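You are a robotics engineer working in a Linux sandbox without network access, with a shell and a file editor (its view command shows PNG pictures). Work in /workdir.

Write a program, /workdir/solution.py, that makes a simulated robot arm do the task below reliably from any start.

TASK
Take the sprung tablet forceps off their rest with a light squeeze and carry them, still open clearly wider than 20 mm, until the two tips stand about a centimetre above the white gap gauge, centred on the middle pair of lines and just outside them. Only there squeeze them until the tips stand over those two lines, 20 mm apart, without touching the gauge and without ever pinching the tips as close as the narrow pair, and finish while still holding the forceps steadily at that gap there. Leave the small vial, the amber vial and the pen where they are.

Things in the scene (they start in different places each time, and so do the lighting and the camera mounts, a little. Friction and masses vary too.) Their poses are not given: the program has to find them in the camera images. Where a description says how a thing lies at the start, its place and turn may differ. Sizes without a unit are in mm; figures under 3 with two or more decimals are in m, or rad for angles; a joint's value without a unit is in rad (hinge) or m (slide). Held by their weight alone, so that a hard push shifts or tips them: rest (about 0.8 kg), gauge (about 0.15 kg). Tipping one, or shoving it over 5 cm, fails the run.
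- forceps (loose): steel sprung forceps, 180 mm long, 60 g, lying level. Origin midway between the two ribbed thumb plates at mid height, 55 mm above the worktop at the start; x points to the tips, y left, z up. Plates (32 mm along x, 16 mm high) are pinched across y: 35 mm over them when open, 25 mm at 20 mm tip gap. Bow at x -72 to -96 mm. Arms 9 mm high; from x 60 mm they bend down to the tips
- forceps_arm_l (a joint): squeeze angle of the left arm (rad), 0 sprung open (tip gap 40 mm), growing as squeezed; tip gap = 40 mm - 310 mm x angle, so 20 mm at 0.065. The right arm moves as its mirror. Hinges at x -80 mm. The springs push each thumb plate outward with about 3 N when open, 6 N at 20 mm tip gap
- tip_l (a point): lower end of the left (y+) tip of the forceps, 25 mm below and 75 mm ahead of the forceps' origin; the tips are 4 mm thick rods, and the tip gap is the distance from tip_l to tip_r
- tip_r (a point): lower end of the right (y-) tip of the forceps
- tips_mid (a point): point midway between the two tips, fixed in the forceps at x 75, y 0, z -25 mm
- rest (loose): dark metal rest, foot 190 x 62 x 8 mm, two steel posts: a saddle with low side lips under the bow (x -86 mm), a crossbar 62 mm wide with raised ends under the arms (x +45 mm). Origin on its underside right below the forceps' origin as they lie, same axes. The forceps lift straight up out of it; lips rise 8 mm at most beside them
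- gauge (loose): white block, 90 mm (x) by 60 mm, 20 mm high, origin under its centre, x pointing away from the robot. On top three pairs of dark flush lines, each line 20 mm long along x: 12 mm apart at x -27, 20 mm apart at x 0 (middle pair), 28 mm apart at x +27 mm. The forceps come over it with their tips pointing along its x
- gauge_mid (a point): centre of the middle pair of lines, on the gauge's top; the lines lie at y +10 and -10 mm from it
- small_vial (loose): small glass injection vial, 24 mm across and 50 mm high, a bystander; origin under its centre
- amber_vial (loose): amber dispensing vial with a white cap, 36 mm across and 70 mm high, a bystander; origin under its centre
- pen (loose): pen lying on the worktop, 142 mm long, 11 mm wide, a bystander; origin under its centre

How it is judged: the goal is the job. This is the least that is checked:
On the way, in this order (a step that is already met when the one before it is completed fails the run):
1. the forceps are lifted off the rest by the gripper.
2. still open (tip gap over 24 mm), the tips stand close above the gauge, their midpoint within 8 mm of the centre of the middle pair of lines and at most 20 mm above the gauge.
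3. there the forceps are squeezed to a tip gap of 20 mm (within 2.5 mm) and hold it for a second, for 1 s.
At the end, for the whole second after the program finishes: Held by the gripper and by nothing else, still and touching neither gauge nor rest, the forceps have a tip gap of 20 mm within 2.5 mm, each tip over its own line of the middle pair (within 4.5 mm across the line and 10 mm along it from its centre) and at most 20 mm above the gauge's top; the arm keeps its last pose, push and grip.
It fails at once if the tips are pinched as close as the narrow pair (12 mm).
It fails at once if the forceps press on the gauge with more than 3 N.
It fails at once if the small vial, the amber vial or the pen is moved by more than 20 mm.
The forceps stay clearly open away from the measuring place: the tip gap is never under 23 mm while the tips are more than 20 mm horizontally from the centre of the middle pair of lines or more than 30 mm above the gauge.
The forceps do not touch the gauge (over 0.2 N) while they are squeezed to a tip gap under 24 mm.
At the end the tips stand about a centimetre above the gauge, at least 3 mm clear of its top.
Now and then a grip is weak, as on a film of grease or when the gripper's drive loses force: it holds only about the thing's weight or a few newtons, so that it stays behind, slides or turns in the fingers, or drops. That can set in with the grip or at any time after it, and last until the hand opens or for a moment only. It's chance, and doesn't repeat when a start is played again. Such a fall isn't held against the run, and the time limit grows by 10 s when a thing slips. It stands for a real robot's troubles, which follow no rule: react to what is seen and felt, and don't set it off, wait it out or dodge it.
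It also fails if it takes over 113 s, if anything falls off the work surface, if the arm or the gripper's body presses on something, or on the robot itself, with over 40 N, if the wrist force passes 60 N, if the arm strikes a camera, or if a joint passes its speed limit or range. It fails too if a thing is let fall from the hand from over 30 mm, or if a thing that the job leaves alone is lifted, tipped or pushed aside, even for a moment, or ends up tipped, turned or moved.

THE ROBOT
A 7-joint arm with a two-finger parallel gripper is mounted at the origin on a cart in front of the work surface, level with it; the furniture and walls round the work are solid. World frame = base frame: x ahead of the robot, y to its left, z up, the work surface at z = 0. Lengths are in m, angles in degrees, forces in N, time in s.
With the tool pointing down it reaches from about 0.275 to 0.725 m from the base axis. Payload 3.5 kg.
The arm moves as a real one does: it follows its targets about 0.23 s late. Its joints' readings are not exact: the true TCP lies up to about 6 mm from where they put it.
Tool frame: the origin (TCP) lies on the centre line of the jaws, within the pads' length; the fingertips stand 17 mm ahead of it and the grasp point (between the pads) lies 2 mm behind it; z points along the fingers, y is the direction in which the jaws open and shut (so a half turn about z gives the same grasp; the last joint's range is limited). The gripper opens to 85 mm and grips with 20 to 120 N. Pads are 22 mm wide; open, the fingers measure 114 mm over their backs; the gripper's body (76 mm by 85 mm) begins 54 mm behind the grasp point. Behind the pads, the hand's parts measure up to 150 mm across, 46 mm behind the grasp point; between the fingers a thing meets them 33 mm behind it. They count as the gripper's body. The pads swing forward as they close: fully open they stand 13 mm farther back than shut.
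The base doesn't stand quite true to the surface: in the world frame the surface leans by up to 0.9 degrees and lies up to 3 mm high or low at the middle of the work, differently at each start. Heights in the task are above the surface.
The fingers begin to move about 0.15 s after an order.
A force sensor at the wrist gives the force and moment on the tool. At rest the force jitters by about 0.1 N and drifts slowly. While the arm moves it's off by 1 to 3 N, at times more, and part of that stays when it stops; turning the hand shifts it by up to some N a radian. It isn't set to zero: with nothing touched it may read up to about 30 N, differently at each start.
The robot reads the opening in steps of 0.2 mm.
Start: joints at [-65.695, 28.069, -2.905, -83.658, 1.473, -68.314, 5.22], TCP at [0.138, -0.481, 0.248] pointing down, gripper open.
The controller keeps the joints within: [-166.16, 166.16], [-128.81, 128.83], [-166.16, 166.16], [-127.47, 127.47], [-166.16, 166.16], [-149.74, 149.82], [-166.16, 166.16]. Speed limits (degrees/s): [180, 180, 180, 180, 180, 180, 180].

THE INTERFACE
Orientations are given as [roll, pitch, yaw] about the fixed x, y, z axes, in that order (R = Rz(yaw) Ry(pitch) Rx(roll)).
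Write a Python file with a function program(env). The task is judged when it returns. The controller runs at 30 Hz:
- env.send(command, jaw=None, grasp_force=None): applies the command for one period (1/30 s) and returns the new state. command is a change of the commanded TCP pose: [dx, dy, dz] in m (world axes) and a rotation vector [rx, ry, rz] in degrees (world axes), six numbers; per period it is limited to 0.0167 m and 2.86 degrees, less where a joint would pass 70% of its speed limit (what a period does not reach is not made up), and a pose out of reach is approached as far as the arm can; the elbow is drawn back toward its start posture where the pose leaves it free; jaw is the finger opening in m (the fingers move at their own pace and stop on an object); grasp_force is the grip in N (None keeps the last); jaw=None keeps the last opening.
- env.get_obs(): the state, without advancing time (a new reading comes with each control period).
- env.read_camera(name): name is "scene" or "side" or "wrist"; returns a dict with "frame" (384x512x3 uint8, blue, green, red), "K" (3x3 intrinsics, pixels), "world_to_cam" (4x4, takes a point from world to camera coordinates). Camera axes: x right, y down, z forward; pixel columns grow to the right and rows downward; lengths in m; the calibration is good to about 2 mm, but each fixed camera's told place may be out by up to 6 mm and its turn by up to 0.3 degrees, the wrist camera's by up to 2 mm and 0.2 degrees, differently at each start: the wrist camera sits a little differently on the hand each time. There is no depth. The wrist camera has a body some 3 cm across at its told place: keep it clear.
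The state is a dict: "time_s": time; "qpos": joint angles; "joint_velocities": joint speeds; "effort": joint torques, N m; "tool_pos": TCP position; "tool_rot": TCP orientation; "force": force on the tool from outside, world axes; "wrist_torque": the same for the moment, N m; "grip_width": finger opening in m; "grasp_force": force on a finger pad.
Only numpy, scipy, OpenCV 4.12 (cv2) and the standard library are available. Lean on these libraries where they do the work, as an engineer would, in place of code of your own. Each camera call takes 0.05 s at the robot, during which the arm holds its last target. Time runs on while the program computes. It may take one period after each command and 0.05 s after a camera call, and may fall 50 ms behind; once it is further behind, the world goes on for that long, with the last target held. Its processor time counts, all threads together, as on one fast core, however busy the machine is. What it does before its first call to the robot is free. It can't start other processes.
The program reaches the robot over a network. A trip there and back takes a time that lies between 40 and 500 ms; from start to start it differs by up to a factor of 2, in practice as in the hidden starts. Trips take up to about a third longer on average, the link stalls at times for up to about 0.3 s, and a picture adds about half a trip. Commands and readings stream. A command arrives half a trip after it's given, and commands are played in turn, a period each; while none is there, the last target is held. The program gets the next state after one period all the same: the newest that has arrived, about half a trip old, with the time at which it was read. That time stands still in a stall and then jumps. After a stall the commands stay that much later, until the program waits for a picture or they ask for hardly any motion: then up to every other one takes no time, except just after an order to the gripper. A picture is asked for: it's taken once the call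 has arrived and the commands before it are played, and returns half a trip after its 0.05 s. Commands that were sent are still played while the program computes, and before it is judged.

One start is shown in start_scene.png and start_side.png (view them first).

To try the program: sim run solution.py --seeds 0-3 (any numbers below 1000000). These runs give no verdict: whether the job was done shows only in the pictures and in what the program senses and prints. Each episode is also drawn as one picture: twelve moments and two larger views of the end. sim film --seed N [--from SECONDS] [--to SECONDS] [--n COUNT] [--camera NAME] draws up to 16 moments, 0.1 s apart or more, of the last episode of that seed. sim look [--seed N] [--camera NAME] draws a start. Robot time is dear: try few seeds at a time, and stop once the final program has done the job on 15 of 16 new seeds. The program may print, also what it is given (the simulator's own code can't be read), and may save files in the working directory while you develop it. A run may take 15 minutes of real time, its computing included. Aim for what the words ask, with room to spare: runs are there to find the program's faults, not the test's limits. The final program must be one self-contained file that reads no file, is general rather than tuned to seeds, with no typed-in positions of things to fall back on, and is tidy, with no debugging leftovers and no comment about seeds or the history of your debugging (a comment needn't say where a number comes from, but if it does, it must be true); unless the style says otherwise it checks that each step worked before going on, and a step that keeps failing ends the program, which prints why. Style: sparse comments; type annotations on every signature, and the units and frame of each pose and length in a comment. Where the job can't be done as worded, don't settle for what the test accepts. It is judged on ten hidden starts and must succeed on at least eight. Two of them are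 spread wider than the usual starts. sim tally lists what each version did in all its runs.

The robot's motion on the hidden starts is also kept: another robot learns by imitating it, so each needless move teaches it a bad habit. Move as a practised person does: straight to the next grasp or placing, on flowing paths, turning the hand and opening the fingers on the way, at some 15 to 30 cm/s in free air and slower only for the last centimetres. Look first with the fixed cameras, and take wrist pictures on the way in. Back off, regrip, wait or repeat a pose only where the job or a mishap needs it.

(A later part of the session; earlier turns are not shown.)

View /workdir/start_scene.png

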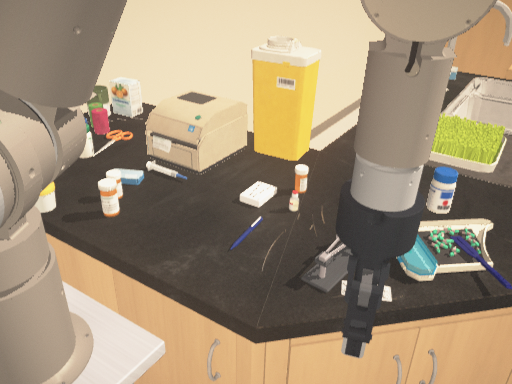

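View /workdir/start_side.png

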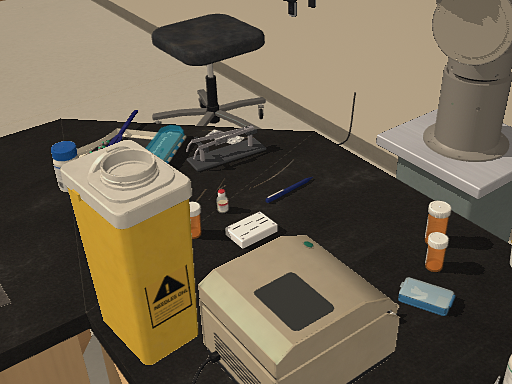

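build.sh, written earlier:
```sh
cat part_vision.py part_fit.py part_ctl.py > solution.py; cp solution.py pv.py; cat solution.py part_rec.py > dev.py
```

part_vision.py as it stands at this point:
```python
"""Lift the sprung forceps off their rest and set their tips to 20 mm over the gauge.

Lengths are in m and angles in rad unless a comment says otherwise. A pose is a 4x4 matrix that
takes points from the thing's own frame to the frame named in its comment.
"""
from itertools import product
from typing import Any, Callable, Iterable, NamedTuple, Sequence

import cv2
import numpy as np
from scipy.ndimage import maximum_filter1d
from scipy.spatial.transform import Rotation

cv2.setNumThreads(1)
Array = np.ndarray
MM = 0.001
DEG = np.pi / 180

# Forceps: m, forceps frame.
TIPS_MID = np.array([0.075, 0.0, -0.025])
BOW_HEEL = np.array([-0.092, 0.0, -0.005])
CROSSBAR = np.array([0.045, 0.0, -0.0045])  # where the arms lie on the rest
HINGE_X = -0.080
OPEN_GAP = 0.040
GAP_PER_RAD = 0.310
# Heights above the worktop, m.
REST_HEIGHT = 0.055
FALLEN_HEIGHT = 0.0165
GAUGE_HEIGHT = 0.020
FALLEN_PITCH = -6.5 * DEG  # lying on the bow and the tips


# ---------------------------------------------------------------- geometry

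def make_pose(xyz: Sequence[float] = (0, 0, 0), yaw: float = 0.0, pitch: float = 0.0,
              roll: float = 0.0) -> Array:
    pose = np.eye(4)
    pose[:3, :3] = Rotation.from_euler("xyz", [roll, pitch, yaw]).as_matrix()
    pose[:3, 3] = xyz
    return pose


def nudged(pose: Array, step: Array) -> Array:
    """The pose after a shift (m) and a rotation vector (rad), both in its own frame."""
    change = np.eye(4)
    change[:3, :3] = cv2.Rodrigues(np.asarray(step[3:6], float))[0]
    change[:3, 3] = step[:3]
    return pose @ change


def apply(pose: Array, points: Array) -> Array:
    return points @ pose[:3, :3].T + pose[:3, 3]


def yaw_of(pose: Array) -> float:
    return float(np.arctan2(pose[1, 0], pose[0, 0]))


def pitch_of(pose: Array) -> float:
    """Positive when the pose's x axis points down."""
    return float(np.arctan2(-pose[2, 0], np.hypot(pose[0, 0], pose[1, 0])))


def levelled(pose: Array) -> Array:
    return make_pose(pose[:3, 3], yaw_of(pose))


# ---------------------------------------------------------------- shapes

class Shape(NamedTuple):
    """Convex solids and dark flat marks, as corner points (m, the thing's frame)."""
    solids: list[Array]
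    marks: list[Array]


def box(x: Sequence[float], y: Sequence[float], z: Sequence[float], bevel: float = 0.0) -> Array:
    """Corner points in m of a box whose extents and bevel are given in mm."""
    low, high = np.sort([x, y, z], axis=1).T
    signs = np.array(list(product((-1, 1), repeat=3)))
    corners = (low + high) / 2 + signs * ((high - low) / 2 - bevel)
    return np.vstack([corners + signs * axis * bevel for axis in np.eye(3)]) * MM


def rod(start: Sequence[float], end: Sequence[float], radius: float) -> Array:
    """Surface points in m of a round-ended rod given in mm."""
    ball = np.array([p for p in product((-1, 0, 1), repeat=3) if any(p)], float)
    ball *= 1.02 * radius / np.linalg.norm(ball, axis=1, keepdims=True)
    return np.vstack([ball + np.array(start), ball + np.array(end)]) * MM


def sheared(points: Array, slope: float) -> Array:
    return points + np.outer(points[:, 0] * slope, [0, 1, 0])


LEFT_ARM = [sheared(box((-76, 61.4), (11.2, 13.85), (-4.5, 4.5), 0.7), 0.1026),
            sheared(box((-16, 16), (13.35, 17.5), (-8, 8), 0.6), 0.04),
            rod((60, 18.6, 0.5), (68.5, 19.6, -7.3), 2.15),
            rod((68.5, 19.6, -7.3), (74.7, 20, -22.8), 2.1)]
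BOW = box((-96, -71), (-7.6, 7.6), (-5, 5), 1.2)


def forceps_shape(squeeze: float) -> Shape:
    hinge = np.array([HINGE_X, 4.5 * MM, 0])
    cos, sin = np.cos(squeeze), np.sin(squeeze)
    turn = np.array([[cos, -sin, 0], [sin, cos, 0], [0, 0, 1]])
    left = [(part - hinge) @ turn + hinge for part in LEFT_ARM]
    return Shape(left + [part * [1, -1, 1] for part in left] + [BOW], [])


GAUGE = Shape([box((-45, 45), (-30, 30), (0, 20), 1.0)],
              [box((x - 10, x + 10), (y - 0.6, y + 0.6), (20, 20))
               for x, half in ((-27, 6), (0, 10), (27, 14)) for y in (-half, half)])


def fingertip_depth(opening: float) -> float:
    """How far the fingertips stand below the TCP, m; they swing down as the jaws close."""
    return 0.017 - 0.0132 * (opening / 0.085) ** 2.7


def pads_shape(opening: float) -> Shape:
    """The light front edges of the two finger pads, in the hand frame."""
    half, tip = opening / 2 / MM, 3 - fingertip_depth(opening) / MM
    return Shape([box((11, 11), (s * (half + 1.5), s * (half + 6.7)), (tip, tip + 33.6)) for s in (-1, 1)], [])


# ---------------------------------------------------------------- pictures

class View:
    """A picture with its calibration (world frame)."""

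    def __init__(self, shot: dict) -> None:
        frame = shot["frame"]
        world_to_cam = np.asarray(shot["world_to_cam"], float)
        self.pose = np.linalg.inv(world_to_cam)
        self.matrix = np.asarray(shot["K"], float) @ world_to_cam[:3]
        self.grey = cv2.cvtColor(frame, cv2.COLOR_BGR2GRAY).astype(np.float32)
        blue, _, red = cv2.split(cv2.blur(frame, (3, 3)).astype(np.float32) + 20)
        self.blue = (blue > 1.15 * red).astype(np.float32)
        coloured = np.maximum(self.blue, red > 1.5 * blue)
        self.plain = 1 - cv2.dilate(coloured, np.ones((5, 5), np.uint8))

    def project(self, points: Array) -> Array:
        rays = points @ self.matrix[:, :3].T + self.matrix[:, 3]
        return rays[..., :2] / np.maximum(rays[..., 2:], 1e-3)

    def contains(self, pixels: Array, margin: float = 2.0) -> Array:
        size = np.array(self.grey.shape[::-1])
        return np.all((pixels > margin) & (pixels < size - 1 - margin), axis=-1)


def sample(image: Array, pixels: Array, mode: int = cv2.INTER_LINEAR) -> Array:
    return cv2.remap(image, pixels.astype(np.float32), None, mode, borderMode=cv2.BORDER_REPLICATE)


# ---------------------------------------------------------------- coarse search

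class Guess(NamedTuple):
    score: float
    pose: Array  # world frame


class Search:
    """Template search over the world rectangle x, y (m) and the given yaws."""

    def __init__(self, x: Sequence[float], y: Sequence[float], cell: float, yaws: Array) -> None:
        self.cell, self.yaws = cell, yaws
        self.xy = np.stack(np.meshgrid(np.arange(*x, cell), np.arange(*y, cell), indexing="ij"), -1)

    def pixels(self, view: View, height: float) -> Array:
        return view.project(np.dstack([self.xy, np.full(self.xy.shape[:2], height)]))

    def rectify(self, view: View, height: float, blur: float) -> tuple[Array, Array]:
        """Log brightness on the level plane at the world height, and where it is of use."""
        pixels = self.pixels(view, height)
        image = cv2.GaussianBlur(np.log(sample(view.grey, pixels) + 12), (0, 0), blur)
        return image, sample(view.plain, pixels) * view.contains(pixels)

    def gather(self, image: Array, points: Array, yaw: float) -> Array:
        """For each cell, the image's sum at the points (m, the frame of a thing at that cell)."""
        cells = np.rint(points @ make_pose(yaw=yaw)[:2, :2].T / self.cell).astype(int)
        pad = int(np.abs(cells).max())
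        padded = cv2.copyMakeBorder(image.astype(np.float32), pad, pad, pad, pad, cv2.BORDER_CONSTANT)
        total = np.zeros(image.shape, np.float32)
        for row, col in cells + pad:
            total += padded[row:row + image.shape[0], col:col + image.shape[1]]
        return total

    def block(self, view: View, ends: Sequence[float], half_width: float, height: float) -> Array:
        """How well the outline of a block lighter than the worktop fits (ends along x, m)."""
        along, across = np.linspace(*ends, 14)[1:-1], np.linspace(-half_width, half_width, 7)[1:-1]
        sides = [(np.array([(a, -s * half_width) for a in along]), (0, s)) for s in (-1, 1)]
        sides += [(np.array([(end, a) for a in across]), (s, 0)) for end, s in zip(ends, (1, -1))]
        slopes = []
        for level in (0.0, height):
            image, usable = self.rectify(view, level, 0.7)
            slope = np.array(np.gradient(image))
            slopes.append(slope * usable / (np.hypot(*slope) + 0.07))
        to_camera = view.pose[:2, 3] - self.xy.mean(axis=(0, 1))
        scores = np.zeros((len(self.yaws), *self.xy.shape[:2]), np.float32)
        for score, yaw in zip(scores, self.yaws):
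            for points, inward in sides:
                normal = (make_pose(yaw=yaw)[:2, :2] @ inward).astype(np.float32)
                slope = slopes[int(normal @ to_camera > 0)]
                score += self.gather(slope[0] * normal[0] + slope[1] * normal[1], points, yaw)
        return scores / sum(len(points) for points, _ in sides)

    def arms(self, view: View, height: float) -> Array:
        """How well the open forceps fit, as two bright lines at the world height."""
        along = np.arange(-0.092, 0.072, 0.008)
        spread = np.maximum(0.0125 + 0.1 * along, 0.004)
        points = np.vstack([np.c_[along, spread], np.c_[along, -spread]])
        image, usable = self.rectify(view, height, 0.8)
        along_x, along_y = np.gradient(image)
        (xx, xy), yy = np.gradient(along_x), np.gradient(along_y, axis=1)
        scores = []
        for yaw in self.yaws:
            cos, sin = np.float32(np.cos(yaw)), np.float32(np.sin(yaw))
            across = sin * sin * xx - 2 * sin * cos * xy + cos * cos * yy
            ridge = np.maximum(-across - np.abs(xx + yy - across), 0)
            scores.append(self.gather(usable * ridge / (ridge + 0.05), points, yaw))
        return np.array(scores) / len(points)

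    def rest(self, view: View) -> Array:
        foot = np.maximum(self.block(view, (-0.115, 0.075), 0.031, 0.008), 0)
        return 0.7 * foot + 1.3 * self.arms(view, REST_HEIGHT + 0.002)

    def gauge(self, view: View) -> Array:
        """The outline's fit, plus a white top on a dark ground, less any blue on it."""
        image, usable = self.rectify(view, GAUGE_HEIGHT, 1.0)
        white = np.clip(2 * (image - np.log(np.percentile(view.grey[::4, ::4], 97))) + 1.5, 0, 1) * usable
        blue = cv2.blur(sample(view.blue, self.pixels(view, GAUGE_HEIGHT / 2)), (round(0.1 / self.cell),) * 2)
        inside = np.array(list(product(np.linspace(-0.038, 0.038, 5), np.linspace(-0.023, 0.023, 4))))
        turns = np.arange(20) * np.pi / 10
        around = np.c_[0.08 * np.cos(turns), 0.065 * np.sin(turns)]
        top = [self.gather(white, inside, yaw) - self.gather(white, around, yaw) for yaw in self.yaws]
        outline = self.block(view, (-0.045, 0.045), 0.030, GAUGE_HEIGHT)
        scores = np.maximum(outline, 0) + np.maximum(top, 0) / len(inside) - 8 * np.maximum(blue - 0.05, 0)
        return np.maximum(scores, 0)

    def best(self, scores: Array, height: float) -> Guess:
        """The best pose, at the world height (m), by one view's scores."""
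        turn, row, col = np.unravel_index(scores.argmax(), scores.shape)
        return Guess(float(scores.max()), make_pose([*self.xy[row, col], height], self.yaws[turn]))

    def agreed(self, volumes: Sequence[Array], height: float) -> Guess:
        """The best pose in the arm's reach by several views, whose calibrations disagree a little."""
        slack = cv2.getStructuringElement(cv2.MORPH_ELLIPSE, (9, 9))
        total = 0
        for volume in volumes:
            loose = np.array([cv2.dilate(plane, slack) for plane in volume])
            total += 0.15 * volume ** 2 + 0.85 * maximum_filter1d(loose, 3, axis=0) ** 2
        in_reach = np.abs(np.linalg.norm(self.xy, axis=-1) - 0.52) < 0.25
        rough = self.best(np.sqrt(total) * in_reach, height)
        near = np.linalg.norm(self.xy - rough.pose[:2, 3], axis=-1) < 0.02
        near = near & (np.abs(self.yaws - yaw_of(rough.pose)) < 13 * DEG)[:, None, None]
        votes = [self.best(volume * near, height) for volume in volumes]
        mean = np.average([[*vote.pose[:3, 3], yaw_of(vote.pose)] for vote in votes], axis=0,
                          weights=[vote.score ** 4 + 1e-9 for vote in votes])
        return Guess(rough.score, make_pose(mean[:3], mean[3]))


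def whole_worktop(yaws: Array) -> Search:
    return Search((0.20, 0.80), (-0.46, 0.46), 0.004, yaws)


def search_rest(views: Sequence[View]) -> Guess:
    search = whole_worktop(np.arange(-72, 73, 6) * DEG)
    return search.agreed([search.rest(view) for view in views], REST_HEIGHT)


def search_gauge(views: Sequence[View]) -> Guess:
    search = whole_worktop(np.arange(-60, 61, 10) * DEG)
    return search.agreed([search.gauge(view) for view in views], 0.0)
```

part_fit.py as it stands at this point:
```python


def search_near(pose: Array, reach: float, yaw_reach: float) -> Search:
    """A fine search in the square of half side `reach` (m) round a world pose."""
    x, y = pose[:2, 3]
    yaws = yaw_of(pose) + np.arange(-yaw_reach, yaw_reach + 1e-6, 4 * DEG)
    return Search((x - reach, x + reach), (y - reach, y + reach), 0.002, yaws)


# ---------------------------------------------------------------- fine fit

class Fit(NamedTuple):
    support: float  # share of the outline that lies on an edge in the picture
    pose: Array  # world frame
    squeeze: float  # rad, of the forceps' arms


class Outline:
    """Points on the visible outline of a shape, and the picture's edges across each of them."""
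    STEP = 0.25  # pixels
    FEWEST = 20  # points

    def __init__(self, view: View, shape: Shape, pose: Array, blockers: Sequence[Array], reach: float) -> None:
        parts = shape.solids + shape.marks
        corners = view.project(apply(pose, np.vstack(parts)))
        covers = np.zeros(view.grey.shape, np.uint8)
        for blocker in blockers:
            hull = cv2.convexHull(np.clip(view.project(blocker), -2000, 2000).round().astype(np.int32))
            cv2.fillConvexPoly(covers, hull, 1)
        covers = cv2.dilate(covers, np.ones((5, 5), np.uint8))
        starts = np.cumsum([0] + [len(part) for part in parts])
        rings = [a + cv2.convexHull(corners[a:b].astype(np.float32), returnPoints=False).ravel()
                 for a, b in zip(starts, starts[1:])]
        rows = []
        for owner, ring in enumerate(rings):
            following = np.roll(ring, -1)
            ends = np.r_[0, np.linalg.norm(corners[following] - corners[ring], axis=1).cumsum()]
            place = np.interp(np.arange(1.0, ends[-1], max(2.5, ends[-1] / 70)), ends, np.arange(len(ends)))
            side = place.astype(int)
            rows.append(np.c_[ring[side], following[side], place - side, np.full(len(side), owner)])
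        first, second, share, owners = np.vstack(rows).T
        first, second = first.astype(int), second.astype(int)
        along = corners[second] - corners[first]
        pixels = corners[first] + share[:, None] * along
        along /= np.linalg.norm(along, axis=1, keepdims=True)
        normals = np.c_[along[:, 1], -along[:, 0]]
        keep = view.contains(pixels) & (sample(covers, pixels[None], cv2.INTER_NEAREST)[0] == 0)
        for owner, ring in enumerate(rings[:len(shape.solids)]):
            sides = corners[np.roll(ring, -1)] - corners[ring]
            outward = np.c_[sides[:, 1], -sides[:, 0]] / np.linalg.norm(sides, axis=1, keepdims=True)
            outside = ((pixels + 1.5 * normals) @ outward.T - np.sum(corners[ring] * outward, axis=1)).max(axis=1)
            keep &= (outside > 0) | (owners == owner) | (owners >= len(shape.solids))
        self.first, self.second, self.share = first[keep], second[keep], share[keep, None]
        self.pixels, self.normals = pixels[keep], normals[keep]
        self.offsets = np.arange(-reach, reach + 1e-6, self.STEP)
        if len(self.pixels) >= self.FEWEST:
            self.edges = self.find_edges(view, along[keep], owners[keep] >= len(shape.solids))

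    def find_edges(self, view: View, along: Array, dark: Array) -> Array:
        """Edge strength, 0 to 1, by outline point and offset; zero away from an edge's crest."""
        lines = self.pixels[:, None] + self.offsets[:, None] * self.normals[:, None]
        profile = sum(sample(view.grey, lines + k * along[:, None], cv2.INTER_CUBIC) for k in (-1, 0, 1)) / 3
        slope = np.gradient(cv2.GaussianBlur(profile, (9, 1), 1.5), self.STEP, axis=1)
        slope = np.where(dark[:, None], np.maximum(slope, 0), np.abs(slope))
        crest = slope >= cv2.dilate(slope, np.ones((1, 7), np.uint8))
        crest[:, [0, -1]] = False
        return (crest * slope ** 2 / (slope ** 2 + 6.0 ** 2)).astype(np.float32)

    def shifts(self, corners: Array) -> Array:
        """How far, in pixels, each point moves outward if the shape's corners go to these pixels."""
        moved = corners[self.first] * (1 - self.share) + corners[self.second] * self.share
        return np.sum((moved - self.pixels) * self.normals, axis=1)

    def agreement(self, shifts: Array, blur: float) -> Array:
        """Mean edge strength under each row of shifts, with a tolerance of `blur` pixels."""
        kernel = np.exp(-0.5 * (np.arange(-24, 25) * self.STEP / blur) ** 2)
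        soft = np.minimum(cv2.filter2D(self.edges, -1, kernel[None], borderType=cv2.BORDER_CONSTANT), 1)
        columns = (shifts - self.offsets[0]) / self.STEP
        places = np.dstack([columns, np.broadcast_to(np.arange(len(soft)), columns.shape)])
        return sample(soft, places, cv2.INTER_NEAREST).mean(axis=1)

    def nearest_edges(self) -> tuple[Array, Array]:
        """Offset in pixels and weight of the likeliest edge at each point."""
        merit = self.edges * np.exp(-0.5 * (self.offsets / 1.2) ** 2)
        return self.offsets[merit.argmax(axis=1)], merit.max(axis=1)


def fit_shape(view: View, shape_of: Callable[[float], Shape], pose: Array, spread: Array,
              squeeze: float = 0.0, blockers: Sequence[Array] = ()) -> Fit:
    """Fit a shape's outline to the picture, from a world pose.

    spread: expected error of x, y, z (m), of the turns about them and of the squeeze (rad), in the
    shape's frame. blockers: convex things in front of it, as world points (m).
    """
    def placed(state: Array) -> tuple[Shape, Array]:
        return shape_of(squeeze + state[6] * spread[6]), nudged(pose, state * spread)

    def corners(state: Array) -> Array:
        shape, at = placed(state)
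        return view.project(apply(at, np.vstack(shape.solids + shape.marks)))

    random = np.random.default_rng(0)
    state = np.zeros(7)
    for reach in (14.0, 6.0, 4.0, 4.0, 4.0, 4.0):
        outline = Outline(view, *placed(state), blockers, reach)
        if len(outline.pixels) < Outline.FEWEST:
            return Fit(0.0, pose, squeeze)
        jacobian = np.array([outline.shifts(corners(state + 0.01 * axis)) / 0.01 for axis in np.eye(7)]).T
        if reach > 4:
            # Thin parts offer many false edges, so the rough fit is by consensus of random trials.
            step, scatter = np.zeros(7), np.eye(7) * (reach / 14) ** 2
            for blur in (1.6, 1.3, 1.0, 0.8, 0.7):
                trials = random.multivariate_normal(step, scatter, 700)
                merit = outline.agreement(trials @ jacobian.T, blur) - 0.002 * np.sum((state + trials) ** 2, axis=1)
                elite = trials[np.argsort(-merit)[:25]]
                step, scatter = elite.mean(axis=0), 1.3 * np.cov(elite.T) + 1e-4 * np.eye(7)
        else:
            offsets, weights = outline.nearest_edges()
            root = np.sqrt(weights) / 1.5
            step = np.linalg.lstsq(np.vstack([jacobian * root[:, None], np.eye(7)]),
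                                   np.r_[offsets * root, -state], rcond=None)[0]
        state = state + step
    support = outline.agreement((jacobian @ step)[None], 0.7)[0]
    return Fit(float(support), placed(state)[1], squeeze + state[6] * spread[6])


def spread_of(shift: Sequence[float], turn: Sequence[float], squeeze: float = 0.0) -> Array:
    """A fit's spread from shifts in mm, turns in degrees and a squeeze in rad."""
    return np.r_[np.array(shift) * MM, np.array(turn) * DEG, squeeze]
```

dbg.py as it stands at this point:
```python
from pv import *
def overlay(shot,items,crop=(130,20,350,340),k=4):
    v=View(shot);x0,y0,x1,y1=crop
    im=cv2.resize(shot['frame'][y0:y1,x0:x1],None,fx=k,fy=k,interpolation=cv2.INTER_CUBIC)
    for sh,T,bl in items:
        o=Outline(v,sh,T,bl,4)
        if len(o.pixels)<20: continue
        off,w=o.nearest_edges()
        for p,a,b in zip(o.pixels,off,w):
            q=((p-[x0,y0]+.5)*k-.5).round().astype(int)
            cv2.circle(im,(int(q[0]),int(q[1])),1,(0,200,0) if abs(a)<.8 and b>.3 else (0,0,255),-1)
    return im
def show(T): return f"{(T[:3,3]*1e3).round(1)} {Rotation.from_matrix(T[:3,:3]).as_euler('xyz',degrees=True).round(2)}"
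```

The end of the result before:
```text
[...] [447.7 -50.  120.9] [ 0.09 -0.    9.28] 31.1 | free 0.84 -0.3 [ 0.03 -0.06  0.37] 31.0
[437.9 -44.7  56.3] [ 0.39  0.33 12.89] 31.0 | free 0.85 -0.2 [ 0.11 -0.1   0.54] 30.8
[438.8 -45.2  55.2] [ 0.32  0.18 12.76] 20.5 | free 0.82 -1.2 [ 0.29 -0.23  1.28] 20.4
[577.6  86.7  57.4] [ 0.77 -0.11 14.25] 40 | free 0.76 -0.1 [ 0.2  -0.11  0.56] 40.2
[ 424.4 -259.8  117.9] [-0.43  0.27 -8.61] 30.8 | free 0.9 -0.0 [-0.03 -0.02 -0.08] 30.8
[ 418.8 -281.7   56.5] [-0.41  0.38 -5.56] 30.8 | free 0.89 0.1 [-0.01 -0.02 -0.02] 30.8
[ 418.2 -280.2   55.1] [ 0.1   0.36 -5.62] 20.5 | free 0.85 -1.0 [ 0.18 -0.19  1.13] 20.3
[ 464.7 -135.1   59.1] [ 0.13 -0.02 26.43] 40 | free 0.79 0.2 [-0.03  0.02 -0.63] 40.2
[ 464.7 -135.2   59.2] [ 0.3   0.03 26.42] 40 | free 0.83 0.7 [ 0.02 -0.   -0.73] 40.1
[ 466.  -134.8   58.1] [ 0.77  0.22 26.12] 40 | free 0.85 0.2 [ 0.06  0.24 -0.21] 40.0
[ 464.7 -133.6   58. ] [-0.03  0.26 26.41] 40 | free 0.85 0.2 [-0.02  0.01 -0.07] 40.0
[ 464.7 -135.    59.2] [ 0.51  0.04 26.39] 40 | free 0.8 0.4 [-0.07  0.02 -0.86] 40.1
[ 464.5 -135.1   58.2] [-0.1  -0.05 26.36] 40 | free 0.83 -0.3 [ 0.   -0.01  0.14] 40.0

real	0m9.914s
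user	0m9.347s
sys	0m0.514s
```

```bash
cd /workdir; cat > t_g.py <<'E'
import pickle,pv
from dbg import *
np.set_printoptions(suppress=True,precision=2,linewidth=170)
R=[]
for i in (0,1,2,3,4,5,6,7):
  l,p=pickle.load(open(f'data/r{i}.pkl','rb'));W=[c for c in p if c['name']=='wrist']
  for c in W[1:3]:
    v=View(c);h=v.pose@np.linalg.inv(CAMERA_MOUNT);q=(.02-2*(c['jaw']-.0247))/.31
    g=fit_shape(v,forceps_shape,h@make_pose((.003,0,0)),spread_of((2,1,2),(.7,1.5,.7),.006),q,[apply(h,PALM)]);bl=[apply(g.pose,a) for a in forceps_shape(g.squeeze).solids]
    s=search_near(h@make_pose((.075,0,0)),.13,20*DEG);ga=fit_shape(v,lambda _:GAUGE,s.best(s.gauge(v),0).pose,spread_of((2,2,4),(.5,.5,3)),blockers=bl)
    r=[]
    for sh in [Shape([],GAUGE.marks),Shape(GAUGE.solids,[])]+[Shape([box((-45,45),(-30,30),(0,20),b)],[]) for b in(2,3)]:
        f=fit_shape(v,lambda _:sh,ga.pose,spread_of((1,1,8),(.3,.3,1)),blockers=bl);r.append((f.pose[2,3]-ga.pose[2,3])*1e3)
    print(i,round(h[2,3],3),round(ga.pose[2,3]*1e3,1),np.array(r));R.append(r)
print(np.mean(R,0),np.std(R,0))
E
OMP_NUM_THREADS=1 python t_g.py
```

```text
0 0.091 -0.5 [ 1.96 -0.58  0.51  1.86]
0 0.058 -0.6 [ 1.9  -0.64  0.43  1.61]
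1 0.093 1.0 [ 2.15 -0.74  0.52  1.6 ]
1 0.062 1.1 [ 1.82 -0.56  0.55  1.65]
2 0.091 2.6 [ 1.89 -0.43  0.69  1.99]
2 0.061 2.8 [ 1.73 -0.57  0.55  1.75]
3 0.089 -2.5 [ 1.93 -0.53  0.56  1.77]
3 0.053 -1.6 [ 1.29 -0.85  0.2   1.37]
4 0.117 -0.3 [ 1.87 -0.53  0.51  1.8 ]
4 0.053 0.2 [ 1.43 -0.96  0.13  1.19]
5 0.116 3.0 [ 2.56 -0.4   0.73  2.04]
5 0.055 4.0 [ 1.51 -1.15 -0.08  1.16]
6 0.118 1.8 [ 1.91 -0.65  0.63  1.73]
6 0.053 2.1 [ 1.68 -0.82  0.3   1.27]
7 0.116 0.9 [ 1.94 -0.31  0.83  2.04]
7 0.055 0.8 [ 1.78 -0.62  0.5   1.69]
[ 1.83 -0.65  0.47  1.66] [0.28 0.21 0.23 0.27]
```

```bash
cd /workdir; python - <<'E'
s=open('part_vision.py').read()
i=s.index('LEFT_ARM = [');j=s.index('def forceps_shape')
s=s[:i]+'''LEFT_ARM = [sheared(box((-76, 61.3), (11.0, 13.73), (-4.5, 4.5), 0.75), 0.1054),
            sheared(box((-16, 16), (12.06, 17.32), (-8, 8), 1.05), 0.0436),
            rod((59.3, 18.6, 0.5), (67.7, 19.5, -6.7), 2.16),
            rod((67.7, 19.5, -6.7), (74.55, 20, -22.3), 2.18)]
BOW = box((-95.9, -70), (-7.6, 7.6), (-4, 4), 1.2)


'''+s[j:]
s=s.replace("(0, 20), 1.0)]","(0, 20), 3.1)]")
open('part_vision.py','w').write(s)
E
bash build.sh; sed -i 's/-.006),.02/-.005),.02/; s/range(110)/range(100)/; s/i%4==0/i%3==0/; s/:{r.obs\[.force.\]\[2\]-np.mean(f0):.1f}\/{r.obs\[.grasp_force.\]:.2f}/:{r.obs["force"][2]-np.mean(f0):.1f}/' x_touch.py; cat dev.py x_touch.py > d1.py; sim run d1.py --seeds 9-11
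```

```text
seed 9: ran (21.13 s, 0.59 s of it while the program computed)
  peaks (forces smoothed over 0.04 s; joint_speed as a share of its limit): {'wrist_N': 6.44, 'joint_speed': 0.26}
  printed:
      5.0 s  forceps at 604.8 -204.3 57.3 mm, yaw 24, pitch 0 degrees, fit 0.81
      9.6 s  tips at 11.6 -11.3 72.2 mm from the middle lines' centre, gap 30.7 mm, pitch -0 degrees, fit 0.88, 4.05 N on the pads
     11.6 s  tips at -0.4 1.1 11.2 mm from the middle lines' centre, gap 30.6 mm, pitch -0 degrees, fit 0.87, 4.05 N on the pads
     13.3 s  tips at 0.6 -0.3 10.1 mm from the middle lines' centre, gap 20.5 mm, pitch -1 degrees, fit 0.86, 7.19 N on the pads
     14.8 s  tips at 0.4 -0.2 9.9 mm from the middle lines' centre, gap 20.5 mm, pitch -1 degrees, fit 0.85, 7.19 N on the pads
    0.0:0.0 0.0:0.0 0.1:0.1 0.6:0.1 1.9:-0.0 3.4:-0.1 4.4:-0.2 4.9:-0.1 5.2:0.0 5.5:-0.0 5.8:-0.0 6.2:-0.1 6.3:0.0 6.5:-0.1 6.8:0.2 7.0:0.2 7.3:0.3 7.5:0.2 7.7:0.2 8.0:0.3 8.2:0.6 8.4:0.5 8.7:0.7 8.9:0.8 9.2:0.9 9.4:1.0 9.6:0.8 9.9:0.9 10.1:1.0 10.4:1.2 10.6:1.1 10.9:1.0 11.1:0.8 11.3:1.0 
     19.4 s  done
    saved 13
seed 10: ran (20.52 s, 0.59 s of it while the program computed)
  peaks (forces smoothed over 0.04 s; joint_speed as a share of its limit): {'wrist_N': 2.3, 'joint_speed': 0.34}
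  printed:
      5.0 s  forceps at 558.9 74.9 59.2 mm, yaw -26, pitch 0 degrees, fit 0.80
      9.7 s  tips at 15.0 15.0 69.3 mm from the middle lines' centre, gap 30.9 mm, pitch 0 degrees, fit 0.85, 4.13 N on the pads
     11.6 s  tips at -1.2 1.0 10.1 mm from the middle lines' centre, gap 30.9 mm, pitch 0 degrees, fit 0.87, 4.13 N on the pads
     13.0 s  tips at 0.1 -0.1 10.2 mm from the middle lines' centre, gap 20.3 mm, pitch -1 degrees, fit 0.85, 7.39 N on the pads
     14.3 s  tips at -0.0 -0.0 10.4 mm from the middle lines' centre, gap 20.3 mm, pitch -1 degrees, fit 0.86, 7.39 N on the pads
    0.0:-0.1 0.2:-0.0 1.1:-0.0 2.6:-0.1 4.1:0.1 4.7:0.1 5.0:-0.1 5.3:-0.1 5.6:0.0 5.9:-0.1 6.1:-0.1 6.4:-0.0 6.6:-0.1 6.9:0.1 7.1:0.1 7.4:0.1 7.6:0.1 7.8:0.2 8.1:0.1 8.3:-0.2 8.6:0.0 8.8:0.1 9.0:0.2 9.2:0.3 9.5:0.5 9.7:0.5 10.0:0.6 10.2:0.7 10.4:0.7 10.7:0.6 10.9:0.6 11.2:0.7 11.4:0.6 11.7:0.7 
     18.9 s  done
    saved 11
seed 11: ran (21.11 s, 0.53 s of it while the program computed)
  peaks (forces smoothed over 0.04 s; joint_speed as a share of its limit): {'wrist_N': 2.85, 'joint_speed': 0.24}
  printed:
      5.0 s  forceps at 619.4 -34.6 55.3 mm, yaw -30, pitch -0 degrees, fit 0.64
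     10.0 s  tips at 4.5 16.5 71.1 mm from the middle lines' centre, gap 30.7 mm, pitch -0 degrees, fit 0.87, 4.24 N on the pads
     11.9 s  tips at -0.8 -1.3 12.1 mm from the middle lines' centre, gap 30.8 mm, pitch -1 degrees, fit 0.87, 4.24 N on the pads
     13.5 s  tips at 0.5 0.0 10.5 mm from the middle lines' centre, gap 20.4 mm, pitch -1 degrees, fit 0.85, 6.87 N on the pads
     14.8 s  tips at 0.6 0.1 10.7 mm from the middle lines' centre, gap 20.3 mm, pitch -2 degrees, fit 0.85, 6.87 N on the pads
    0.0:-0.0 0.0:-0.1 0.6:0.2 1.9:0.1 3.4:0.1 4.4:-0.1 4.9:-0.0 5.2:-0.1 5.5:0.1 5.8:0.1 6.1:-0.1 6.2:0.1 6.5:-0.0 6.7:-0.1 7.0:-0.2 7.2:-0.2 7.4:-0.3 7.7:-0.0 8.0:0.0 8.2:-0.2 8.4:-0.3 8.7:-0.2 8.9:-0.1 9.1:0.1 9.4:0.3 9.6:0.7 9.8:0.6 10.1:0.8 10.3:0.9 10.6:0.8 10.8:1.0 11.1:0.9 11.3:1.0 11.6:0.9 
     19.4 s  done
    saved 12
seed 9 drawn, picture: /workdir/pics/film_18_9.png
seed 10 drawn, picture: /workdir/pics/film_18_10.png
seed 11 drawn, picture: /workdir/pics/film_18_11.png
3 run
```

```bash
cd /workdir; cat > t_rest.py <<'E'
import pickle,sys
from dbg import *
ims=[]
for i in sys.argv[1:]:
    l,p=pickle.load(open(f'data/r{i}.pkl','rb'));c=[c for c in p if c['name']=='wrist'][0]
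    v=View(c);hand=v.pose@np.linalg.inv(CAMERA_MOUNT);bl=[apply(hand,PALM)]
    s=search_near(hand,.18,20*DEG);g=s.best(s.rest(v),.055);F=lambda T:fit_shape(v,forceps_shape,T,spread_of((3,2,4),(.6,.6,2),.001),blockers=bl)
    f=F(g.pose)
    print(i,round(g.score,2),round(f.support,2),show(f.pose),'wrong:',[(round(w.support,2),round(np.linalg.norm((w.pose-f.pose)[:3,3])*1e3)) for w in [F(f.pose@make_pose(d,y)) for d,y in(((.02,0,0),0),((-.02,0,0),0),((0,.025,0),0),((0,.012,0),.2),((0,0,-.04),0),((0,.1,0),0),((.004,.002,.006),.03))]])
    ims.append(overlay(c,[(forceps_shape(f.squeeze),f.pose,bl)],(170,50,320,330),3))
cv2.imwrite('pics/o.png',np.hstack(ims[:4]))
E
python t_rest.py 12 11 6 3 0 1 2 4 5 7 13
```

View /workdir/pics/o.png

```text
12 1.16 0.63 [619.4 -34.6  55.3] [ -0.91  -0.36 -30.18] wrong: [(0.53, 17), (0.45, 18), (0.32, 29), (0.33, 20), (0.42, 40), (0.18, 101), (0.65, 1)]
11 1.18 0.8 [558.9  74.9  59.2] [  0.08   0.15 -25.58] wrong: [(0.48, 17), (0.59, 17), (0.4, 30), (0.36, 6), (0.56, 29), (0.21, 98), (0.8, 0)]
6 1.19 0.76 [ 576.6 -203.3   56.7] [  0.49  -0.28 -10.17] wrong: [(0.47, 20), (0.57, 17), (0.4, 31), (0.39, 13), (0.63, 28), (0.21, 101), (0.76, 0)]
3 1.13 0.78 [635.8  89.6  57.4] [ 0.19 -0.12  2.25] wrong: [(0.46, 15), (0.66, 18), (0.31, 29), (0.36, 9), (0.55, 29), (0.27, 98), (0.77, 1)]
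0 1.2 0.75 [ 459.  -223.1   52.6] [ 0.05 -0.41 -6.74] wrong: [(0.45, 16), (0.54, 18), (0.36, 30), (0.43, 21), (0.55, 27), (0.27, 101), (0.76, 1)]
1 1.11 0.78 [562.6  -9.9  58.2] [  0.24   0.19 -22.84] wrong: [(0.47, 14), (0.64, 16), (0.32, 29), (0.27, 12), (0.6, 27), (0.2, 101), (0.77, 1)]
2 1.08 0.86 [609.1  83.2  61.9] [  0.3   -0.09 -20.75] wrong: [(0.45, 15), (0.5, 15), (0.29, 30), (0.29, 7), (0.6, 24), (0.2, 101), (0.85, 1)]
4 1.06 0.78 [ 575.1 -265.1   52.8] [ 0.27 -0.32  5.49] wrong: [(0.45, 16), (0.68, 20), (0.33, 26), (0.41, 6), (0.59, 32), (0.25, 99), (0.77, 0)]
5 1.08 0.81 [552.   63.4  61.5] [  0.48   0.15 -11.47] wrong: [(0.52, 13), (0.6, 19), (0.35, 30), (0.34, 15), (0.66, 25), (0.23, 100), (0.82, 1)]
7 1.07 0.77 [577.8  86.7  57.8] [ 0.11 -0.11 14.27] wrong: [(0.4, 19), (0.58, 19), (0.31, 31), (0.28, 10), (0.56, 26), (0.2, 100), (0.77, 0)]
13 1.2 0.81 [ 604.8 -204.2   57.3] [ 0.08  0.04 24.45] wrong: [(0.51, 20), (0.65, 21), (0.32, 29), (0.46, 5), (0.63, 28), (0.22, 98), (0.81, 1)]
```

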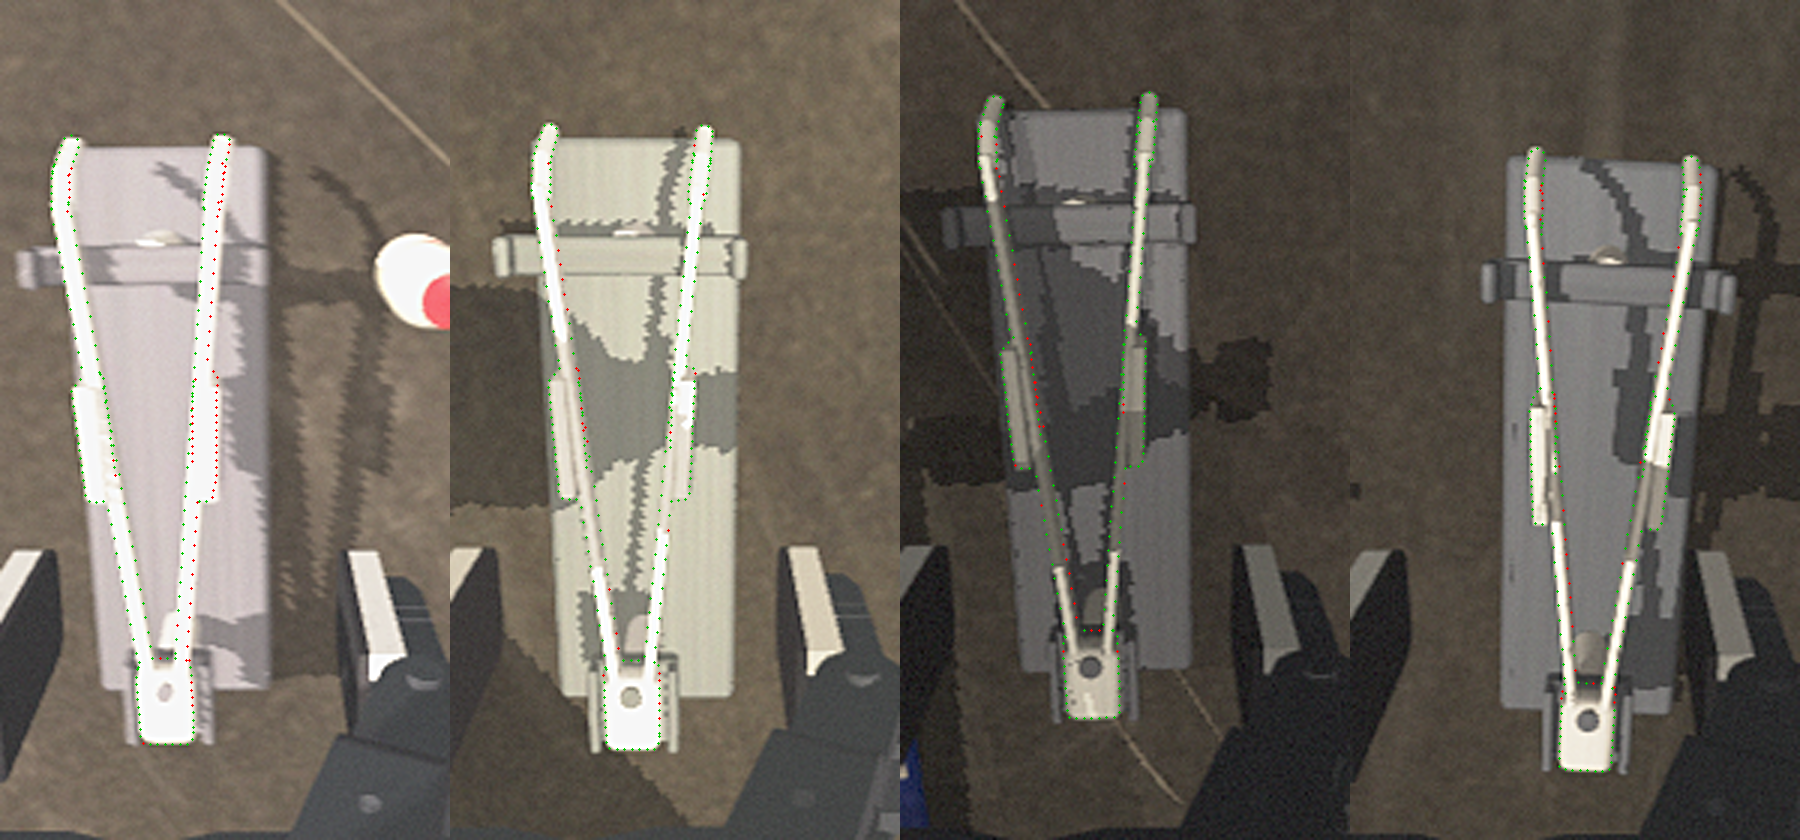

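```bash
cd /workdir; cat > t_sight.py <<'E'
import pickle,sys
from dbg import *
np.set_printoptions(suppress=True,precision=1,linewidth=170)
for i in (8,13,11,12,4,6,7):
    l,p=pickle.load(open(f'data/r{i}.pkl','rb'));W=[c for c in p if c['name']=='wrist'];out=''
    for c in W[2:5]:
        v=View(c);h=v.pose@np.linalg.inv(CAMERA_MOUNT);q=(.02-2*(c['jaw']-.0247))/.31
        g=fit_shape(v,forceps_shape,h@make_pose((.003,0,0)),spread_of((2,1,2),(.7,1.5,.7),.006),q,[apply(h,PALM)]);bl=[apply(g.pose,a) for a in forceps_shape(g.squeeze).solids]
        s=search_near(h@make_pose((.075,0,0)),.13,20*DEG);ga=fit_shape(v,lambda _:GAUGE,s.best(s.gauge(v),0).pose,spread_of((2,2,4),(.5,.5,3)),blockers=bl)
        out+=f" | {apply(np.linalg.inv(ga.pose)@g.pose,TIPS_MID)*1e3-[0,0,20]} {40-310*g.squeeze:.1f} {g.support:.2f} {ga.support:.2f}"
    print(i,out)
E
python t_sight.py; python - <<'E'
s=open('part_fit.py').read()
i=s.index('    random = np.random.default_rng(0)');j=s.index('def spread_of')
s=s[:i]+'''    # The state is in units of the spread; its last entry is how far glare swells the solids.
    random = np.random.default_rng(0)
    state, axes = np.zeros(8), np.eye(8)
    for reach in (14.0, 6.0, 4.0, 4.0, 4.0, 4.0):
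        outline = Outline(view, *placed(state), blockers, reach)
        if len(outline.pixels) < Outline.FEWEST:
            return Fit(0.0, pose, squeeze)
        swell = GLARE * outline.solid
        jacobian = np.array([outline.shifts(corners(state + 0.01 * axis)) / 0.01 for axis in axes[:7]] + [swell]).T
        if reach > 4:
            # Thin parts offer many false edges, so the rough fit is by consensus of random trials.
            step, scatter = np.zeros(8), axes * (reach / 14) ** 2
            for blur in (1.6, 1.3, 1.0, 0.8, 0.7):
                trials = random.multivariate_normal(step, scatter, 700)
                merit = outline.agreement(trials @ jacobian.T + state[7] * swell, blur)
                elite = trials[np.argsort(0.002 * np.sum((state + trials) ** 2, axis=1) - merit)[:25]]
                step, scatter = elite.mean(axis=0), 1.3 * np.cov(elite.T) + 1e-4 * axes
        else:
            offsets, weights = outline.nearest_edges(state[7] * swell)
            root = np.sqrt(weights) / 1.5
            step = np.linalg.lstsq(np.vstack([jacobian * root[:, None], axes]),
                                   np.r_[offsets * root, -state], rcond=None)[0]
        shifts = jacobian @ step + state[7] * swell
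        state = state + step
    support = outline.agreement(shifts[None], 0.7)[0]
    return Fit(float(support), placed(state)[1], squeeze + state[6] * spread[6])


'''+s[j:]
s=s.replace("nudged(pose, state * spread)","nudged(pose, state[:6] * spread[:6])")
i=s.index('    def nearest_edges');j=s.index('def fit_shape')
s=s[:i]+'''    def nearest_edges(self, expected: Array) -> tuple[Array, Array]:
        """The likeliest edge at each point: its offset from the expected shift (pixels) and its weight."""
        merit = self.edges * np.exp(-0.5 * ((self.offsets - expected[:, None]) / 1.2) ** 2)
        return self.offsets[merit.argmax(axis=1)] - expected, merit.max(axis=1)


'''+s[j:]
s=s.replace("        self.offsets = np.arange(-reach","        self.solid = owners[keep] < len(shape.solids)\n        self.offsets = np.arange(-reach").replace("self.find_edges(view, along[keep], owners[keep] >= len(shape.solids))","self.find_edges(view, along[keep])").replace("along: Array, dark: Array)","along: Array)").replace("np.where(dark[:, None], np.maximum(slope, 0), np.abs(slope))","np.where(self.solid[:, None], np.abs(slope), np.maximum(slope, 0))")
s=s.replace("class Fit(NamedTuple)","GLARE = 0.3  # pixels by which bright things may look swollen\n\n\nclass Fit(NamedTuple)")
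open('part_fit.py','w').write(s)
E
sed -i 's/o.nearest_edges()/o.nearest_edges(np.zeros(len(o.pixels)))/' dbg.py; bash build.sh; echo; python t_sight.py; python t_rest.py 12 11 6 3 0 1 2 4 5 7 13
```

```text
8  | [-0.4 -0.2  7.5] 30.9 0.90 0.96 | [0.7 0.2 8.4] 20.4 0.88 0.96 | [0.6 0.2 8.3] 20.4 0.88 0.96
13  | [-0.5  1.1 11.1] 30.6 0.87 0.95 | [ 0.6 -0.2  9.8] 20.5 0.86 0.94 | [ 0.3 -0.2  9.8] 20.5 0.86 0.93
11  | [-1.2  0.9 10.2] 30.9 0.87 0.97 | [ 0.2 -0.1 10.7] 20.3 0.86 0.96 | [-0.1 -0.  10.6] 20.3 0.87 0.96
12  | [-0.7 -1.2 12.2] 30.7 0.86 0.97 | [ 0.5  0.1 10.1] 20.4 0.85 0.97 | [ 0.6  0.2 10.2] 20.4 0.85 0.97
4  | [-1.   0.7  7.6] 30.8 0.87 0.96 | [-0.8 -0.5  6.4] 20.7 0.85 0.96 | [-0.2  0.   7.8] 20.6 0.84 0.96
6  | [-1.2  1.2  7.8] 30.9 0.85 0.90 | [-0.1  0.2  7.8] 20.4 0.83 0.90 | [-0.4  0.2  7.5] 20.4 0.85 0.90
7  | [-0.  -1.1  8.6] 30.7 0.88 0.96 | [-0.5  0.1  8.4] 20.3 0.86 0.96 | [-0.8  0.2  8.2] 20.3 0.85 0.96

8  | [-0.4 -0.2  7.3] 30.9 0.89 0.96 | [0.5 0.3 8.1] 20.4 0.88 0.96 | [0.5 0.3 8. ] 20.5 0.87 0.96
13  | [-0.6  1.2 10.7] 30.7 0.87 0.95 | [ 0.5 -0.2  9.6] 20.5 0.86 0.93 | [ 0.3 -0.1  9.5] 20.5 0.86 0.93
11  | [-1.2  1.  10.1] 30.9 0.87 0.97 | [ 0.2 -0.1 10.8] 20.2 0.86 0.96 | [ 0.  -0.1 10.8] 20.2 0.87 0.96
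12  | [-0.8 -1.2 12. ] 30.8 0.86 0.97 | [ 0.6  0.1 10.1] 20.4 0.85 0.96 | [ 0.6  0.2 10.1] 20.4 0.85 0.97
4  | [-1.   0.7  7.6] 30.8 0.87 0.96 | [-0.8 -0.5  6.6] 20.7 0.85 0.96 | [-0.2  0.   7.7] 20.7 0.85 0.96
6  | [-1.2  1.3  7.5] 30.9 0.84 0.90 | [-0.4  0.3  7.1] 20.5 0.83 0.90 | [-0.5  0.3  7.3] 20.4 0.84 0.90
7  | [-0.1 -1.1  8.5] 30.7 0.89 0.96 | [-0.6  0.2  8.1] 20.3 0.85 0.96 | [-0.9  0.3  7.8] 20.4 0.85 0.96
12 1.16 0.75 [619.  -34.5  54. ] [ -0.2   -0.46 -30.24] wrong: [(0.5, 23), (0.62, 14), (0.3, 29), (0.32, 20), (0.52, 32), (0.19, 100), (0.71, 1)]
11 1.18 0.81 [558.9  74.9  59.1] [  0.06   0.17 -25.57] wrong: [(0.48, 17), (0.6, 20), (0.42, 30), (0.33, 7), (0.57, 30), (0.19, 98), (0.8, 0)]
6 1.19 0.75 [ 576.7 -203.3   57.7] [  0.17  -0.3  -10.13] wrong: [(0.48, 20), (0.57, 19), (0.41, 31), (0.38, 13), (0.63, 29), (0.23, 101), (0.76, 1)]
3 1.13 0.83 [636.4  89.8  60.1] [ 0.52 -0.11  2.35] wrong: [(0.49, 17), (0.7, 14), (0.35, 28), (0.37, 7), (0.6, 31), (0.27, 97), (0.83, 1)]
0 1.2 0.75 [ 458.9 -223.1   52.9] [ 0.08 -0.42 -6.73] wrong: [(0.49, 16), (0.54, 19), (0.37, 31), (0.44, 20), (0.53, 33), (0.27, 102), (0.76, 0)]
1 1.11 0.82 [562.8 -10.   59.5] [  0.31  -0.04 -22.8 ] wrong: [(0.45, 15), (0.66, 18), (0.32, 29), (0.3, 6), (0.6, 28), (0.2, 101), (0.82, 1)]
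2 1.08 0.85 [609.1  83.2  61.7] [  0.31  -0.09 -20.75] wrong: [(0.44, 16), (0.48, 16), (0.29, 30), (0.29, 10), (0.61, 25), (0.19, 100), (0.85, 1)]
4 1.06 0.85 [ 575.4 -265.1   54.9] [ 0.31 -0.43  5.45] wrong: [(0.48, 14), (0.7, 21), (0.36, 24), (0.42, 7), (0.6, 27), (0.27, 98), (0.86, 0)]
5 1.08 0.83 [552.2  63.3  62.1] [  0.36   0.12 -11.48] wrong: [(0.51, 14), (0.6, 19), (0.34, 30), (0.33, 16), (0.63, 45), (0.23, 101), (0.82, 1)]
7 1.07 0.76 [577.8  86.7  58. ] [ 1.000e-02 -1.100e-01  1.429e+01] wrong: [(0.48, 14), (0.59, 18), (0.32, 31), (0.29, 10), (0.56, 35), (0.21, 103), (0.75, 1)]
13 1.2 0.84 [ 604.9 -204.1   58.6] [ 0.11 -0.06 24.41] wrong: [(0.52, 18), (0.66, 19), (0.36, 28), (0.44, 5), (0.61, 28), (0.22, 98), (0.85, 1)]
```

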